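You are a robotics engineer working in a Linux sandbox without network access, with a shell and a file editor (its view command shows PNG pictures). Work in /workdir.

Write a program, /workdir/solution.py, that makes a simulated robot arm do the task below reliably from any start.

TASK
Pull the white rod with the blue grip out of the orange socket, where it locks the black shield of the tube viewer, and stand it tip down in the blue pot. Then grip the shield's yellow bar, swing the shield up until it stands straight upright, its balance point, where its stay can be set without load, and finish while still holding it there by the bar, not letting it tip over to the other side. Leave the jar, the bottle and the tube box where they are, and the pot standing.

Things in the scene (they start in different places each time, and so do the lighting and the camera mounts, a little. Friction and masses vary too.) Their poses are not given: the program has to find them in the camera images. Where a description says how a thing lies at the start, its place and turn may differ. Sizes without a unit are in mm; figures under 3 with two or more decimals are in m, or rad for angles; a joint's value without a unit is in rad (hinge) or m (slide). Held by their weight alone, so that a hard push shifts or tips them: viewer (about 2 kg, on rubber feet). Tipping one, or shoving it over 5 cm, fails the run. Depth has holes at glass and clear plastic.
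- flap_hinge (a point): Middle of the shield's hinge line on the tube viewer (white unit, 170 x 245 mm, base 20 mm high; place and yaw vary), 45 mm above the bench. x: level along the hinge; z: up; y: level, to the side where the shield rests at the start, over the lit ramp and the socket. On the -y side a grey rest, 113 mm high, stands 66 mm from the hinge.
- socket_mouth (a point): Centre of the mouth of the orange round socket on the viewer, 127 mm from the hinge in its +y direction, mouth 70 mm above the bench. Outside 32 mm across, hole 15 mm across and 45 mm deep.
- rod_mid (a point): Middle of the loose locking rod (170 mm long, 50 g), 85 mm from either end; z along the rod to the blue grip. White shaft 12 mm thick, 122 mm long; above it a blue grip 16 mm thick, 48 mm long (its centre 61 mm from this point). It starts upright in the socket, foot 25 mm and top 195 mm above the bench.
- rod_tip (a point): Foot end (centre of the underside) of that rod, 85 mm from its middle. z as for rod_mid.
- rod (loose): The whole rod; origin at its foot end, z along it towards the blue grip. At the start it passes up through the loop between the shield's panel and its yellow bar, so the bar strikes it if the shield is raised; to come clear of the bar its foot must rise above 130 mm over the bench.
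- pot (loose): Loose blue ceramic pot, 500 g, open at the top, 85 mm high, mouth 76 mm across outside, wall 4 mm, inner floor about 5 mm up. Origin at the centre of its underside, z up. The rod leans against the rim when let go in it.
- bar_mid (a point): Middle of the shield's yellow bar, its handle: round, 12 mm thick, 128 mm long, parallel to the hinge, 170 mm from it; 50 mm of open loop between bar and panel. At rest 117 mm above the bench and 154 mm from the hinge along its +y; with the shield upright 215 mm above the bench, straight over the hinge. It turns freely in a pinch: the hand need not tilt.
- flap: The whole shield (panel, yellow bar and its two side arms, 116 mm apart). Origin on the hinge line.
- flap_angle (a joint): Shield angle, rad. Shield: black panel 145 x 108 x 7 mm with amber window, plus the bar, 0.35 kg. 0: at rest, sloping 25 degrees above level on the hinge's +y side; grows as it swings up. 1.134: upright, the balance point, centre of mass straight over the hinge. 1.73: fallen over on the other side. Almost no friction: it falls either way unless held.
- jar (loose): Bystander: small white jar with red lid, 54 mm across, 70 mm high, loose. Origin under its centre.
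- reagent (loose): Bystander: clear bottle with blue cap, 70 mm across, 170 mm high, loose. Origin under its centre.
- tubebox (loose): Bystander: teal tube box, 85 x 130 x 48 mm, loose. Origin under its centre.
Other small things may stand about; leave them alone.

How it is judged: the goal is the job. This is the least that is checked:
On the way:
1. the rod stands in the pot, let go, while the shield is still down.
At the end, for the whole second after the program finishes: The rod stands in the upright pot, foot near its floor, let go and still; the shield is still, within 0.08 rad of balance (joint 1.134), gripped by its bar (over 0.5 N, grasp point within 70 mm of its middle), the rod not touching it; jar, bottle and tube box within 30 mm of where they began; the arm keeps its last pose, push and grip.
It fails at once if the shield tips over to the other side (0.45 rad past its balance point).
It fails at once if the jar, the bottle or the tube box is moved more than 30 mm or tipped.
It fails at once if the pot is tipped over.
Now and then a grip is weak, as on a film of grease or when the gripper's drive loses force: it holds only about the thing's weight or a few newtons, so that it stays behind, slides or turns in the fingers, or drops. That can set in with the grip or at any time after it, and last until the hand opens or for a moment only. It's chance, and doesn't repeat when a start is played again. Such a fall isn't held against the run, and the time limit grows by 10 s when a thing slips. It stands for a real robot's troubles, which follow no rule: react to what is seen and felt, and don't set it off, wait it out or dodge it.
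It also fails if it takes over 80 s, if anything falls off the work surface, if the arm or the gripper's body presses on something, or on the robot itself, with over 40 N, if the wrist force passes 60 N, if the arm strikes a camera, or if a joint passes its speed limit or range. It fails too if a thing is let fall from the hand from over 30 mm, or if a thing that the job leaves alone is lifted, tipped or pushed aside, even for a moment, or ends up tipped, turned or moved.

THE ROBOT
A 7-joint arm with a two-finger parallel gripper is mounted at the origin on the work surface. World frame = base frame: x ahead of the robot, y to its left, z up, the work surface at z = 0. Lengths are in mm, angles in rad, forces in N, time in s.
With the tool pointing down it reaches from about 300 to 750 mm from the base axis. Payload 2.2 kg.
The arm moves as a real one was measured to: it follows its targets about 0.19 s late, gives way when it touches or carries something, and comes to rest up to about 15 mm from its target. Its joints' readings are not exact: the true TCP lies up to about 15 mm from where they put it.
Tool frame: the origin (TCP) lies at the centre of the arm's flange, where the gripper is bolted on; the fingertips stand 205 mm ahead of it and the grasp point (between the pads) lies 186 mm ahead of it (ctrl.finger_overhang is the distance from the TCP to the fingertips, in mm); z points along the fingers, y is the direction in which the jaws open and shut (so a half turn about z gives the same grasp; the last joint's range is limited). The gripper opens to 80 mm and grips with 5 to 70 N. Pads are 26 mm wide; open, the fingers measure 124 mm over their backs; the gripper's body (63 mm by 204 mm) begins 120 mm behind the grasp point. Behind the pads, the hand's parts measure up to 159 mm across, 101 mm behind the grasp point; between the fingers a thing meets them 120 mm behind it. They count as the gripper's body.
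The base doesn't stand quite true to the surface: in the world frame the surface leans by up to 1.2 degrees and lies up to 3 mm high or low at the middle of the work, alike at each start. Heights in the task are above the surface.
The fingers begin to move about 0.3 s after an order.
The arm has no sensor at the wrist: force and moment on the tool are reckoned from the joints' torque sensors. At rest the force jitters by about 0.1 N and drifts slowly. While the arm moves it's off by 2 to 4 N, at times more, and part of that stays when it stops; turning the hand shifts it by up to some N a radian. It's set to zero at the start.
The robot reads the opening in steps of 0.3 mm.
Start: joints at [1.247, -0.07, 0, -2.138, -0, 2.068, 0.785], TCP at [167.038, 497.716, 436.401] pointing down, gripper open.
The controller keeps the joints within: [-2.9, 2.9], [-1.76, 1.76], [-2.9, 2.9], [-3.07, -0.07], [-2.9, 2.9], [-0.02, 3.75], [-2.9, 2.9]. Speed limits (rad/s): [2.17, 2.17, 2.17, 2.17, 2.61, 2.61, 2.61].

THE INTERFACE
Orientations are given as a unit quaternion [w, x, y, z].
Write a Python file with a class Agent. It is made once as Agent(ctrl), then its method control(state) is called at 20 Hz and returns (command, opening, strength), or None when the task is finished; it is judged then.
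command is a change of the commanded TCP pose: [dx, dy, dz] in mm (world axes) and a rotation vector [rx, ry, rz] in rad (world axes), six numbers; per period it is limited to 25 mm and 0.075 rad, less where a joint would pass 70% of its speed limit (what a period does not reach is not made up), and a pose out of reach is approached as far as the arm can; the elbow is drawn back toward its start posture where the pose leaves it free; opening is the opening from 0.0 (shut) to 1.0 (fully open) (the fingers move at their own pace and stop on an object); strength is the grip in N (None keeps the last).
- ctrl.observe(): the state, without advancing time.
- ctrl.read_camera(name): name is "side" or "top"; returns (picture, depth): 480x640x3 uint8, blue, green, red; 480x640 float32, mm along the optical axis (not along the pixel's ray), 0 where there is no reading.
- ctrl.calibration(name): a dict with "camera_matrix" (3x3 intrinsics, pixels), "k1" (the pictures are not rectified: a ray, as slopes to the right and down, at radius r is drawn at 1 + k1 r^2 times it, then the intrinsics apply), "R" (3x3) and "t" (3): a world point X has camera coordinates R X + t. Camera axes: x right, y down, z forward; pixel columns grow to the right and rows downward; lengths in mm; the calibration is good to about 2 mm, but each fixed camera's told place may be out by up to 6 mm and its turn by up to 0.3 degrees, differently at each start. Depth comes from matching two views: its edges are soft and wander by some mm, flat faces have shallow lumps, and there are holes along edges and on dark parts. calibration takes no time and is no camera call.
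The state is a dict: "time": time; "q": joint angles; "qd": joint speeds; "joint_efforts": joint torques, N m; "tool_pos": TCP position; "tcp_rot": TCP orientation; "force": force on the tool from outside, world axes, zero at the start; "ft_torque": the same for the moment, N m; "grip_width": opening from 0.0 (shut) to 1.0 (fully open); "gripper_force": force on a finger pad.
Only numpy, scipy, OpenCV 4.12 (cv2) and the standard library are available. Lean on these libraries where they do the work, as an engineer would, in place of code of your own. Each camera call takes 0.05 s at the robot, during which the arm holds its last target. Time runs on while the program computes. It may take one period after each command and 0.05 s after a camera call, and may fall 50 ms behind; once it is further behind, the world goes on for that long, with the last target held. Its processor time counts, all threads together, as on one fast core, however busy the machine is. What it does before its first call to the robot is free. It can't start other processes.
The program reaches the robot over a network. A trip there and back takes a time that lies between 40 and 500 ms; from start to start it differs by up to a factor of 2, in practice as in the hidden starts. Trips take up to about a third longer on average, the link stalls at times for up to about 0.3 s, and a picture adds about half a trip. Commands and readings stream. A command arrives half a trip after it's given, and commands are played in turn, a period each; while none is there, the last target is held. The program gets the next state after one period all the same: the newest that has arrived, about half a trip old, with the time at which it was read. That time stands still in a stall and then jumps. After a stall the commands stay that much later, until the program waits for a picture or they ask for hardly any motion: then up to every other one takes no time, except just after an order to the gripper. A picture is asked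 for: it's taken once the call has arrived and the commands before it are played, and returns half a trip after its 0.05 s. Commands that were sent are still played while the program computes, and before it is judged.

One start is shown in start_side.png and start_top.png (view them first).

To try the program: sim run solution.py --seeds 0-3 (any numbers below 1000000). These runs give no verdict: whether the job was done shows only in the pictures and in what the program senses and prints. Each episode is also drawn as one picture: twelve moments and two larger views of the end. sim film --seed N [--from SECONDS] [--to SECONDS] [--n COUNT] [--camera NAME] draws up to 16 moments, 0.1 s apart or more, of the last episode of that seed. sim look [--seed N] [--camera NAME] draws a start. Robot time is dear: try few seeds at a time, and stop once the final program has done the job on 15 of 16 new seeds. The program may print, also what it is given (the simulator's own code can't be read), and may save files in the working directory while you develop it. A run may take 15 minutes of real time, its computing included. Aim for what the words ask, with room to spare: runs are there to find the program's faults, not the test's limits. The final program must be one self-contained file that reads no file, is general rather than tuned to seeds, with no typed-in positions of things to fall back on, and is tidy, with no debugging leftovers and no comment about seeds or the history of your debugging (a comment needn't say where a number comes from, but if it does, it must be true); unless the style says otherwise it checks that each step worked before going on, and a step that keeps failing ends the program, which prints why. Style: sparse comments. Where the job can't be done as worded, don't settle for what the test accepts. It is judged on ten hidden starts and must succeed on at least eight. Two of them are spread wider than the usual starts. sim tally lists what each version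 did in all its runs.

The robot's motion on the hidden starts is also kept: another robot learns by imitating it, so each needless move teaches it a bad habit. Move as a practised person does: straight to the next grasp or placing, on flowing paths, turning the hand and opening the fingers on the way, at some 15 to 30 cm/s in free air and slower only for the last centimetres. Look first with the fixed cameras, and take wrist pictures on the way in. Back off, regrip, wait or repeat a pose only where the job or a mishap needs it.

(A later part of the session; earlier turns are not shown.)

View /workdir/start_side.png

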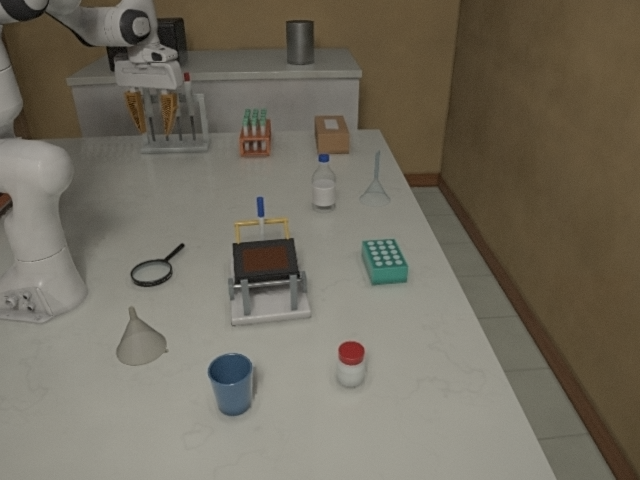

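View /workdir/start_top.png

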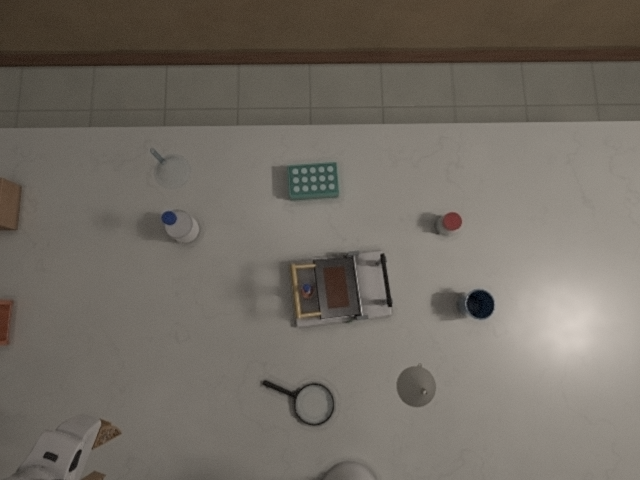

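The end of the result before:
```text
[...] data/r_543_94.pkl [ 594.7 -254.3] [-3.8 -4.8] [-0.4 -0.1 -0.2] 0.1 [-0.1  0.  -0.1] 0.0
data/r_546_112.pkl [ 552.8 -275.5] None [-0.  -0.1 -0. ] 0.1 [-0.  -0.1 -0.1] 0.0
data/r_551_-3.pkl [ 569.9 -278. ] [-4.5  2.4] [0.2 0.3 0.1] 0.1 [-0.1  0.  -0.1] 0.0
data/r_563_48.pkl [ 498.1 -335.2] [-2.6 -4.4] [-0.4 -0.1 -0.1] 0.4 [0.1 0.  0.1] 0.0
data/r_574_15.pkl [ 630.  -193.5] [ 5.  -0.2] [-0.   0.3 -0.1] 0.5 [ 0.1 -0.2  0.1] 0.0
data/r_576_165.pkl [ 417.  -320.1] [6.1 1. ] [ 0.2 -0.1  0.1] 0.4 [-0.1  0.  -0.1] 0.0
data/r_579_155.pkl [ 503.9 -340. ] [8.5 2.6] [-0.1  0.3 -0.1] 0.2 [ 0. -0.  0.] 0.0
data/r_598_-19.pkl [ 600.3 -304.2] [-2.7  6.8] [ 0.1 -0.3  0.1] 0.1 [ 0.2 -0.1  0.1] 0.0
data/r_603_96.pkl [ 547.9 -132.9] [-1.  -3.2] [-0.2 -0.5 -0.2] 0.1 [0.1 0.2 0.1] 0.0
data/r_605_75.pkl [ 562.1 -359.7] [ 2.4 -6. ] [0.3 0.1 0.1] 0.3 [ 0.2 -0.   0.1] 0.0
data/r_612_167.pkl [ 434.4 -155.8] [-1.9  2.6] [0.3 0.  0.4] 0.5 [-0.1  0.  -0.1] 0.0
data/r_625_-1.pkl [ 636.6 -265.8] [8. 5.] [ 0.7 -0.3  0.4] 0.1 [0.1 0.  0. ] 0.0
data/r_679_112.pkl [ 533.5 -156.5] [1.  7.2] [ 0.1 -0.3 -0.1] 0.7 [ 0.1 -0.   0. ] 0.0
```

```bash
cd /workdir; sim run solution.py --seeds 100-107
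```

```text
seed 100: ran (18.34 s, 0.16 s of it while the program computed)
  peaks (forces smoothed over 0.04 s; joint_speed as a share of its limit): {'wrist_N': 7.35, 'joint_speed': 0.31}
  printed:
    Done: rod in the pot, shield held at 1.121 rad with 30 N
seed 101: ran (17.12 s, 0.16 s of it while the program computed)
  peaks (forces smoothed over 0.04 s; joint_speed as a share of its limit): {'wrist_N': 6.77, 'joint_speed': 0.28}
  printed:
    Done: rod in the pot, shield held at 1.119 rad with 30 N
seed 102: ran (20.15 s, 0.15 s of it while the program computed)
  peaks (forces smoothed over 0.04 s; joint_speed as a share of its limit): {'wrist_N': 7.62, 'joint_speed': 0.24}
  printed:
    Done: rod in the pot, shield held at 1.136 rad with 30 N
seed 103: ran (17.3 s, 0.17 s of it while the program computed)
  peaks (forces smoothed over 0.04 s; joint_speed as a share of its limit): {'wrist_N': 6.87, 'joint_speed': 0.24}
  printed:
    Done: rod in the pot, shield held at 1.123 rad with 30 N
seed 104: ran (18.05 s, 0.14 s of it while the program computed)
  peaks (forces smoothed over 0.04 s; joint_speed as a share of its limit): {'wrist_N': 8.52, 'joint_speed': 0.26}
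  printed:
    Done: rod in the pot, shield held at 1.105 rad with 30 N
seed 105: ran (18.1 s, 0.14 s of it while the program computed)
  peaks (forces smoothed over 0.04 s; joint_speed as a share of its limit): {'wrist_N': 7.55, 'joint_speed': 0.23}
  printed:
    Done: rod in the pot, shield held at 1.138 rad with 30 N
seed 106: ran (17.64 s, 0.14 s of it while the program computed)
  peaks (forces smoothed over 0.04 s; joint_speed as a share of its limit): {'wrist_N': 7.19, 'joint_speed': 0.23}
  printed:
    Done: rod in the pot, shield held at 1.110 rad with 30 N
seed 107: ran (18.47 s, 0.13 s of it while the program computed)
  peaks (forces smoothed over 0.04 s; joint_speed as a share of its limit): {'wrist_N': 7.86, 'joint_speed': 0.26}
  printed:
    Done: rod in the pot, shield held at 1.126 rad with 30 N
seed 100 drawn, picture: /workdir/pics/film_53_100.png
seed 101 drawn, picture: /workdir/pics/film_53_101.png
seed 102 drawn, picture: /workdir/pics/film_53_102.png
seed 103 drawn, picture: /workdir/pics/film_53_103.png
seed 104 drawn, picture: /workdir/pics/film_53_104.png
seed 105 drawn, picture: /workdir/pics/film_53_105.png
seed 106 drawn, picture: /workdir/pics/film_53_106.png
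seed 107 drawn, picture: /workdir/pics/film_53_107.png
8 run
```

```bash
cd /workdir; sim run solution.py --seeds 108-115 | grep -v drawn; python3 - <<'E'
import cv2,glob,numpy as np,os
for k,r in enumerate((range(100,108),range(108,116))):
    T=[cv2.resize(cv2.imread(max(glob.glob(f'pics/film_*_{s}.png'),key=os.path.getmtime))[675:],None,fx=1,fy=1) for s in r]
    T=[cv2.resize(np.hstack([t[90:360,150:490],t[100:370,720:1040]]),None,fx=1.4,fy=1.4,interpolation=cv2.INTER_CUBIC) for t in T]
    cv2.imwrite('ab'[k]+'.png',np.vstack([np.hstack(T[i:i+2]) for i in range(0,8,2)]))
E
```

View /workdir/a.png

View /workdir/b.png

```text
seed 108: ran (19.41 s, 0.18 s of it while the program computed)
  peaks (forces smoothed over 0.04 s; joint_speed as a share of its limit): {'wrist_N': 7.66, 'joint_speed': 0.35}
  printed:
    Done: rod in the pot, shield held at 1.119 rad with 30 N
seed 109: ran (18.81 s, 0.13 s of it while the program computed)
  peaks (forces smoothed over 0.04 s; joint_speed as a share of its limit): {'wrist_N': 10.08, 'joint_speed': 0.27}
  printed:
    Done: rod in the pot, shield held at 1.127 rad with 30 N
seed 110: ran (17.4 s, 0.14 s of it while the program computed)
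  peaks (forces smoothed over 0.04 s; joint_speed as a share of its limit): {'wrist_N': 7.33, 'joint_speed': 0.24}
  printed:
    Done: rod in the pot, shield held at 1.117 rad with 30 N
seed 111: ran (18.62 s, 0.17 s of it while the program computed)
  peaks (forces smoothed over 0.04 s; joint_speed as a share of its limit): {'wrist_N': 6.59, 'joint_speed': 0.23}
  printed:
    Done: rod in the pot, shield held at 1.145 rad with 30 N
seed 112: ran (19.11 s, 0.17 s of it while the program computed)
  peaks (forces smoothed over 0.04 s; joint_speed as a share of its limit): {'wrist_N': 8.25, 'joint_speed': 0.28}
  printed:
    Done: rod in the pot, shield held at 1.126 rad with 30 N
seed 113: ran (17.54 s, 0.14 s of it while the program computed)
  peaks (forces smoothed over 0.04 s; joint_speed as a share of its limit): {'wrist_N': 7.09, 'joint_speed': 0.24}
  printed:
    Done: rod in the pot, shield held at 1.137 rad with 30 N
seed 114: ran (23.11 s, 0.13 s of it while the program computed)
  peaks (forces smoothed over 0.04 s; joint_speed as a share of its limit): {'wrist_N': 6.85, 'joint_speed': 0.27}
  printed:
    Done: rod in the pot, shield held at 1.112 rad with 30 N
seed 115: ran (18.4 s, 0.16 s of it while the program computed)
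  peaks (forces smoothed over 0.04 s; joint_speed as a share of its limit): {'wrist_N': 7.12, 'joint_speed': 0.26}
  printed:
    Done: rod in the pot, shield held at 1.107 rad with 30 N
8 run
```

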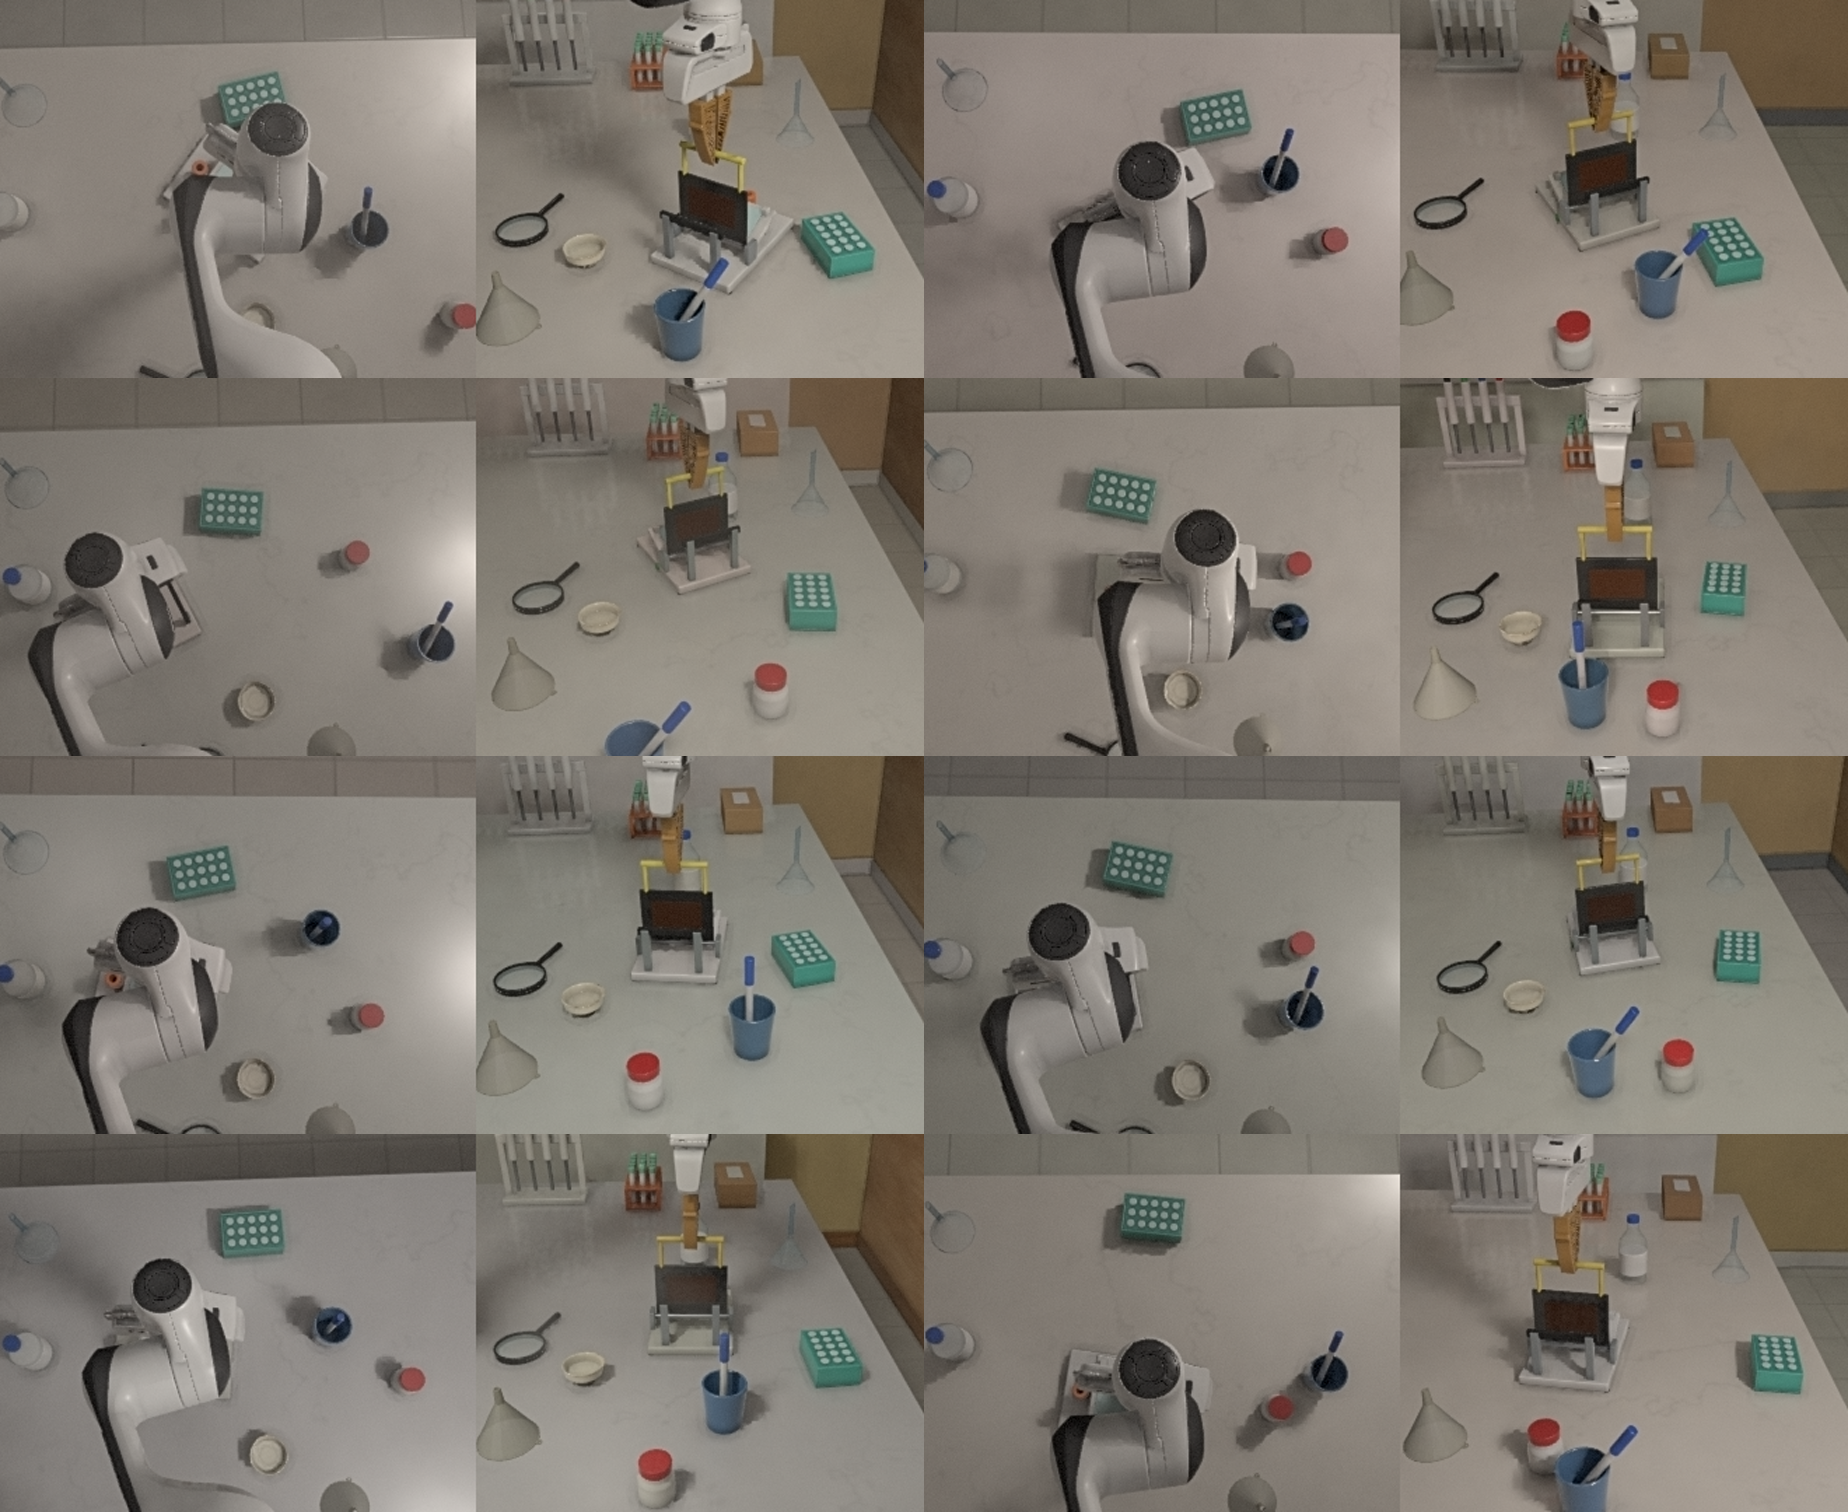

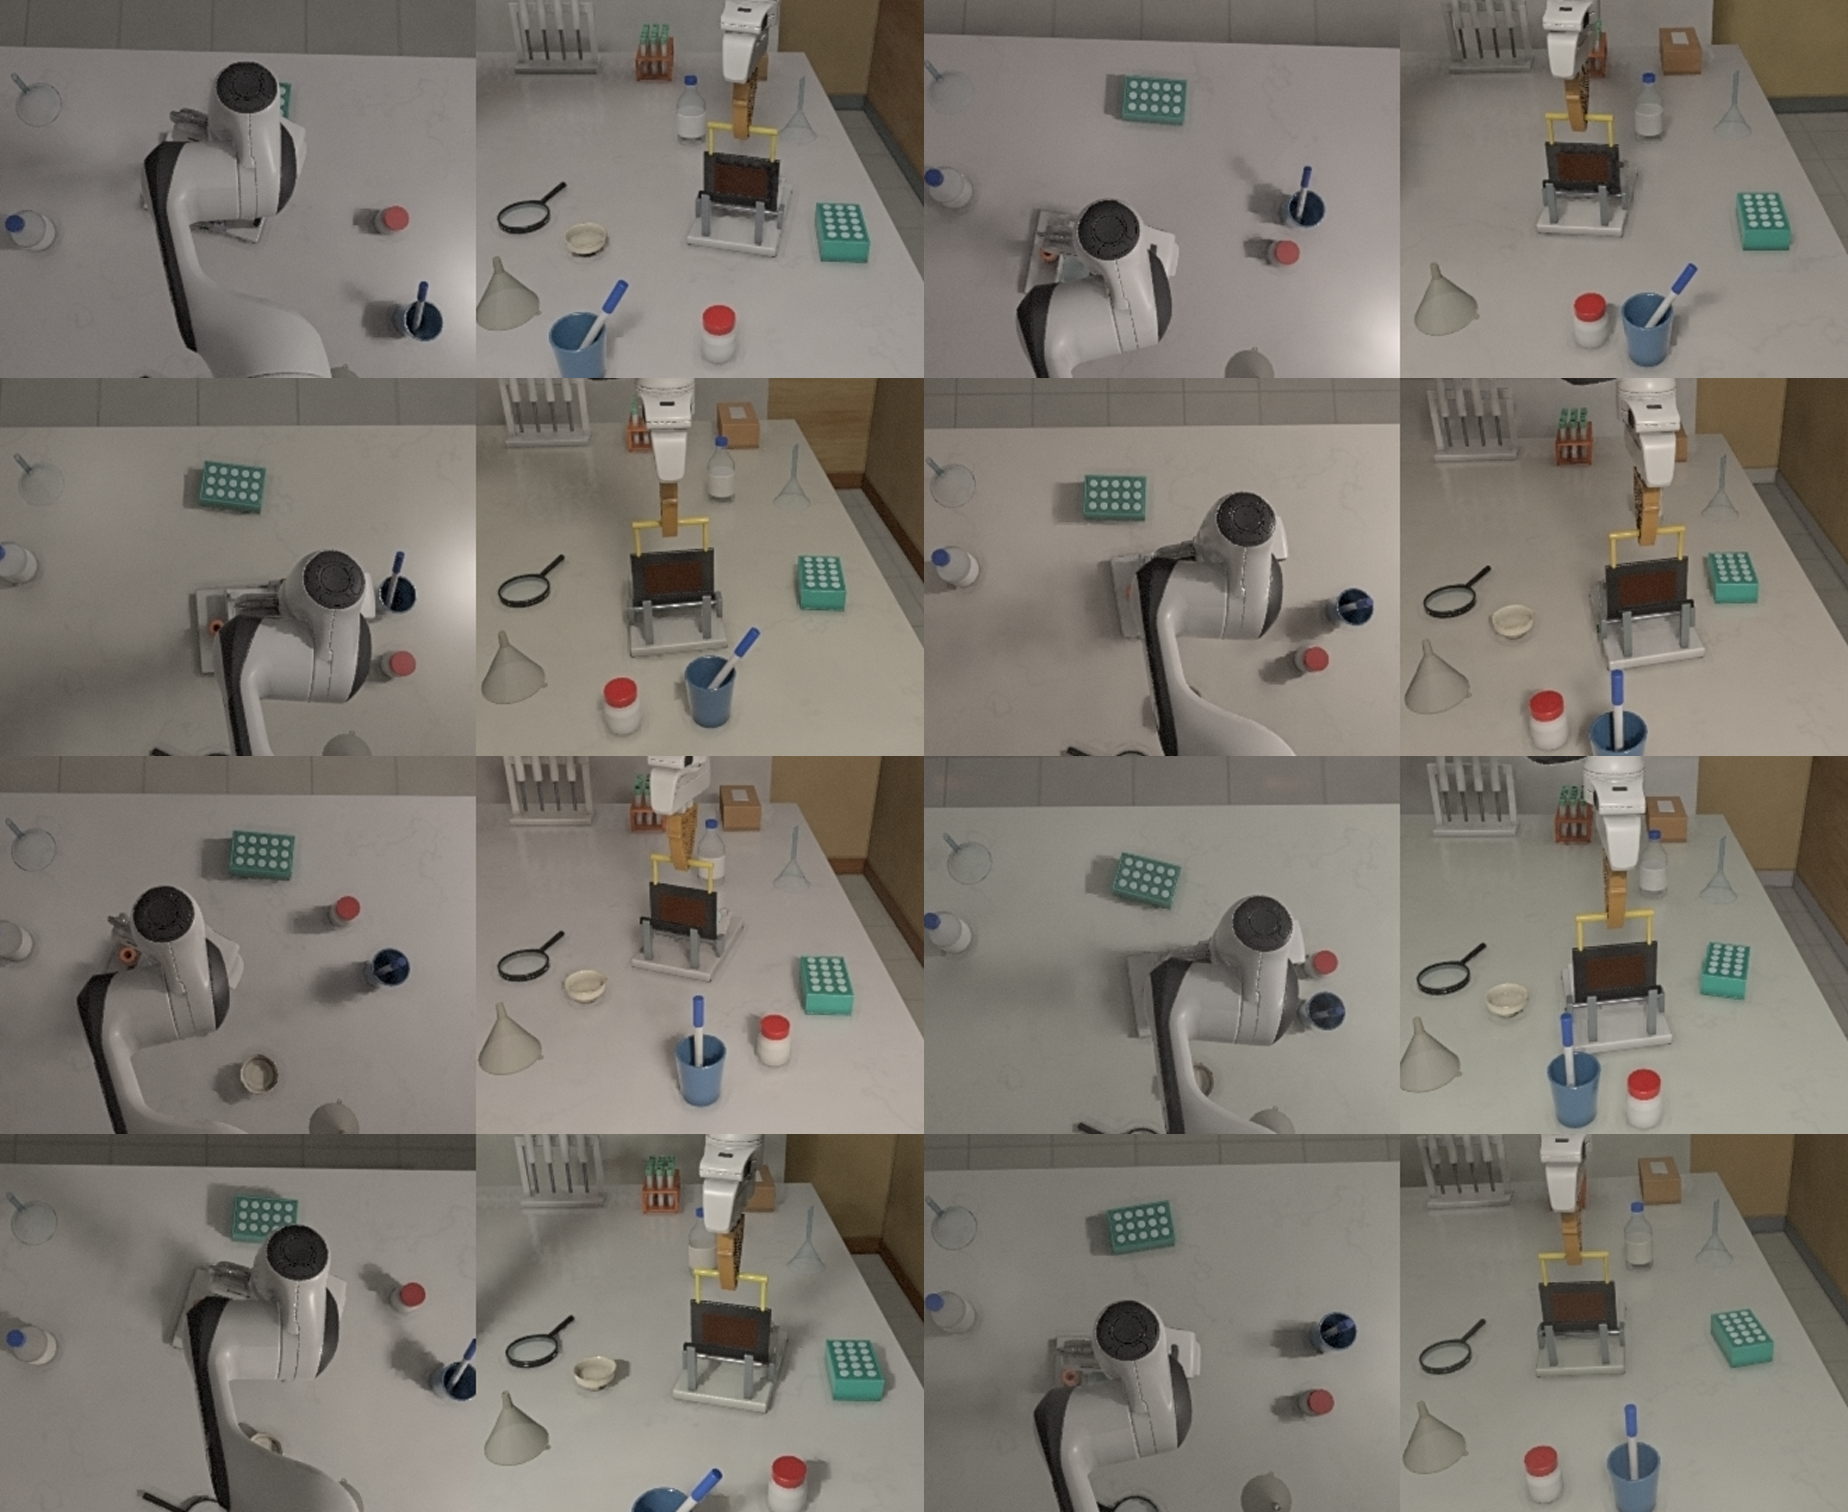

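```bash
cd /workdir; sim film --seed 114 --from 3 --to 21 --n 16; sim tally; grep -nE "LOG|seed|pickle|open\(" solution.py; python3 -m py_compile solution.py
```

```text
picture: /workdir/pics/part_1_114.png
version 1, cap.py: 12 runs, on seeds 0-11; peak wrist force 0 N, highest fall 0 mm, largest shift of a thing to be left alone 0 mm
version 2, e1.py: 2 runs, on seeds 0-1; peak wrist force 5 N, highest fall 0 mm, largest shift of a thing to be left alone 0 mm
version 3, dev.py: 4 runs, on seeds 0-3; peak wrist force 11 N, highest fall 1 mm, largest shift of a thing to be left alone 0 mm
version 4, dev.py: 8 runs, on seeds 4-11; peak wrist force 9 N, highest fall 0 mm, largest shift of a thing to be left alone 0 mm
version 5, drop.py: 3 runs, on seeds 12-14; peak wrist force 13 N, highest fall 143 mm, largest shift of a thing to be left alone 0 mm
version 6, drop_early.py: 4 runs, on seeds 15-18; peak wrist force 8 N, highest fall 57 mm, largest shift of a thing to be left alone 0 mm
version 7, drop_bar.py: 2 runs, on seeds 19-20; peak wrist force 8 N, highest fall 1 mm, largest shift of a thing to be left alone 0 mm
version 8, drop_bar.py: 2 runs, on seeds 21-22; peak wrist force 7 N, highest fall 1 mm, largest shift of a thing to be left alone 0 mm
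version 9, drop_mid.py: 4 runs, on seeds 23-26; peak wrist force 8 N, highest fall 133 mm, largest shift of a thing to be left alone 0 mm
version 10, drop_bar.py: 2 runs, on seeds 21-22; peak wrist force 7 N, highest fall 1 mm, largest shift of a thing to be left alone 0 mm
version 11, drop_mid.py: 2 runs, on seeds 23-24; peak wrist force 8 N, highest fall 88 mm, largest shift of a thing to be left alone 0 mm
version 12, solution.py as it stands: 16 runs, on seeds 100-115; peak wrist force 10 N, highest fall 1 mm, largest shift of a thing to be left alone 0 mm
666:            yield from self.open(0.45, 30)
671:    def open(self, opening, clear):
804:                yield from arm.open(BAR_OPENING, 30)
835:        yield from arm.open(1.0, 45)
927:                yield from arm.open(BAR_OPENING, 30)
```

View /workdir/pics/part_1_114.png

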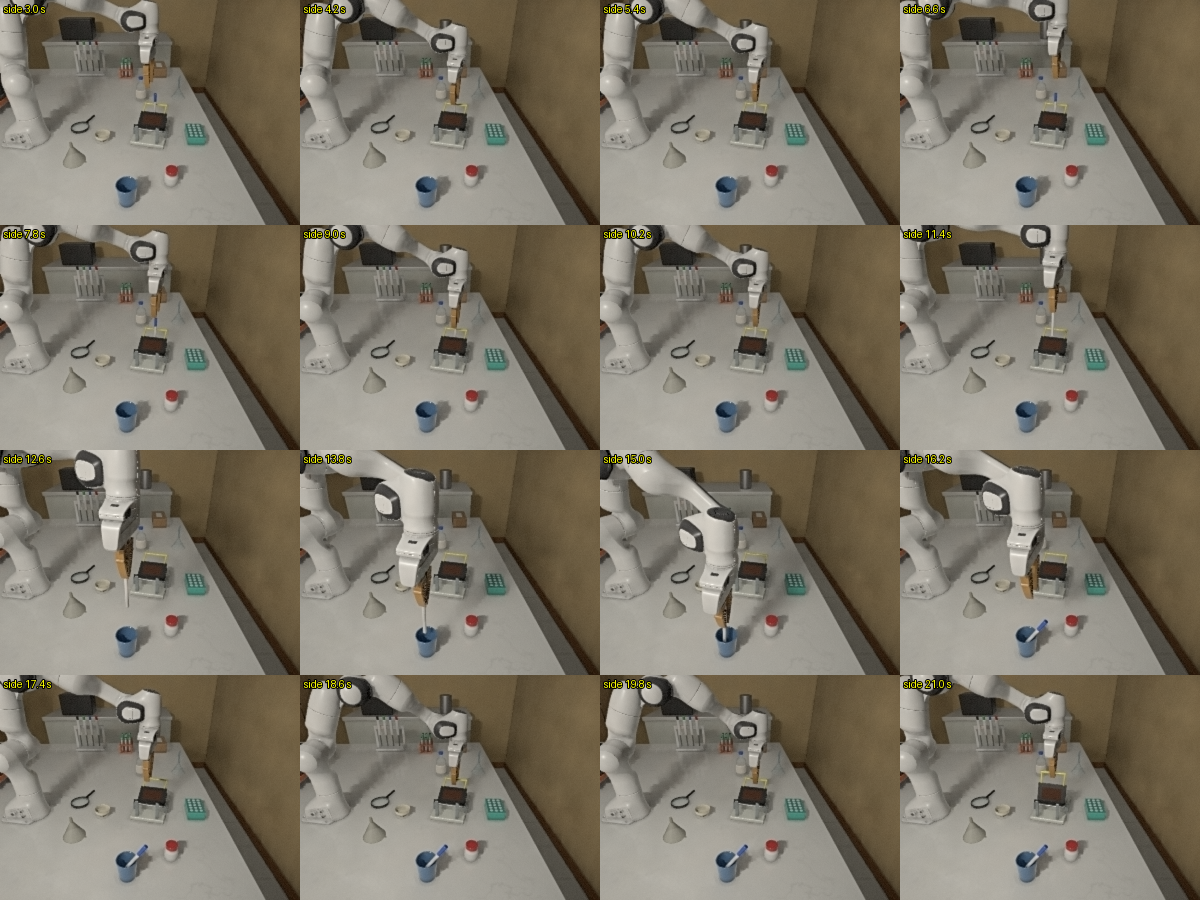

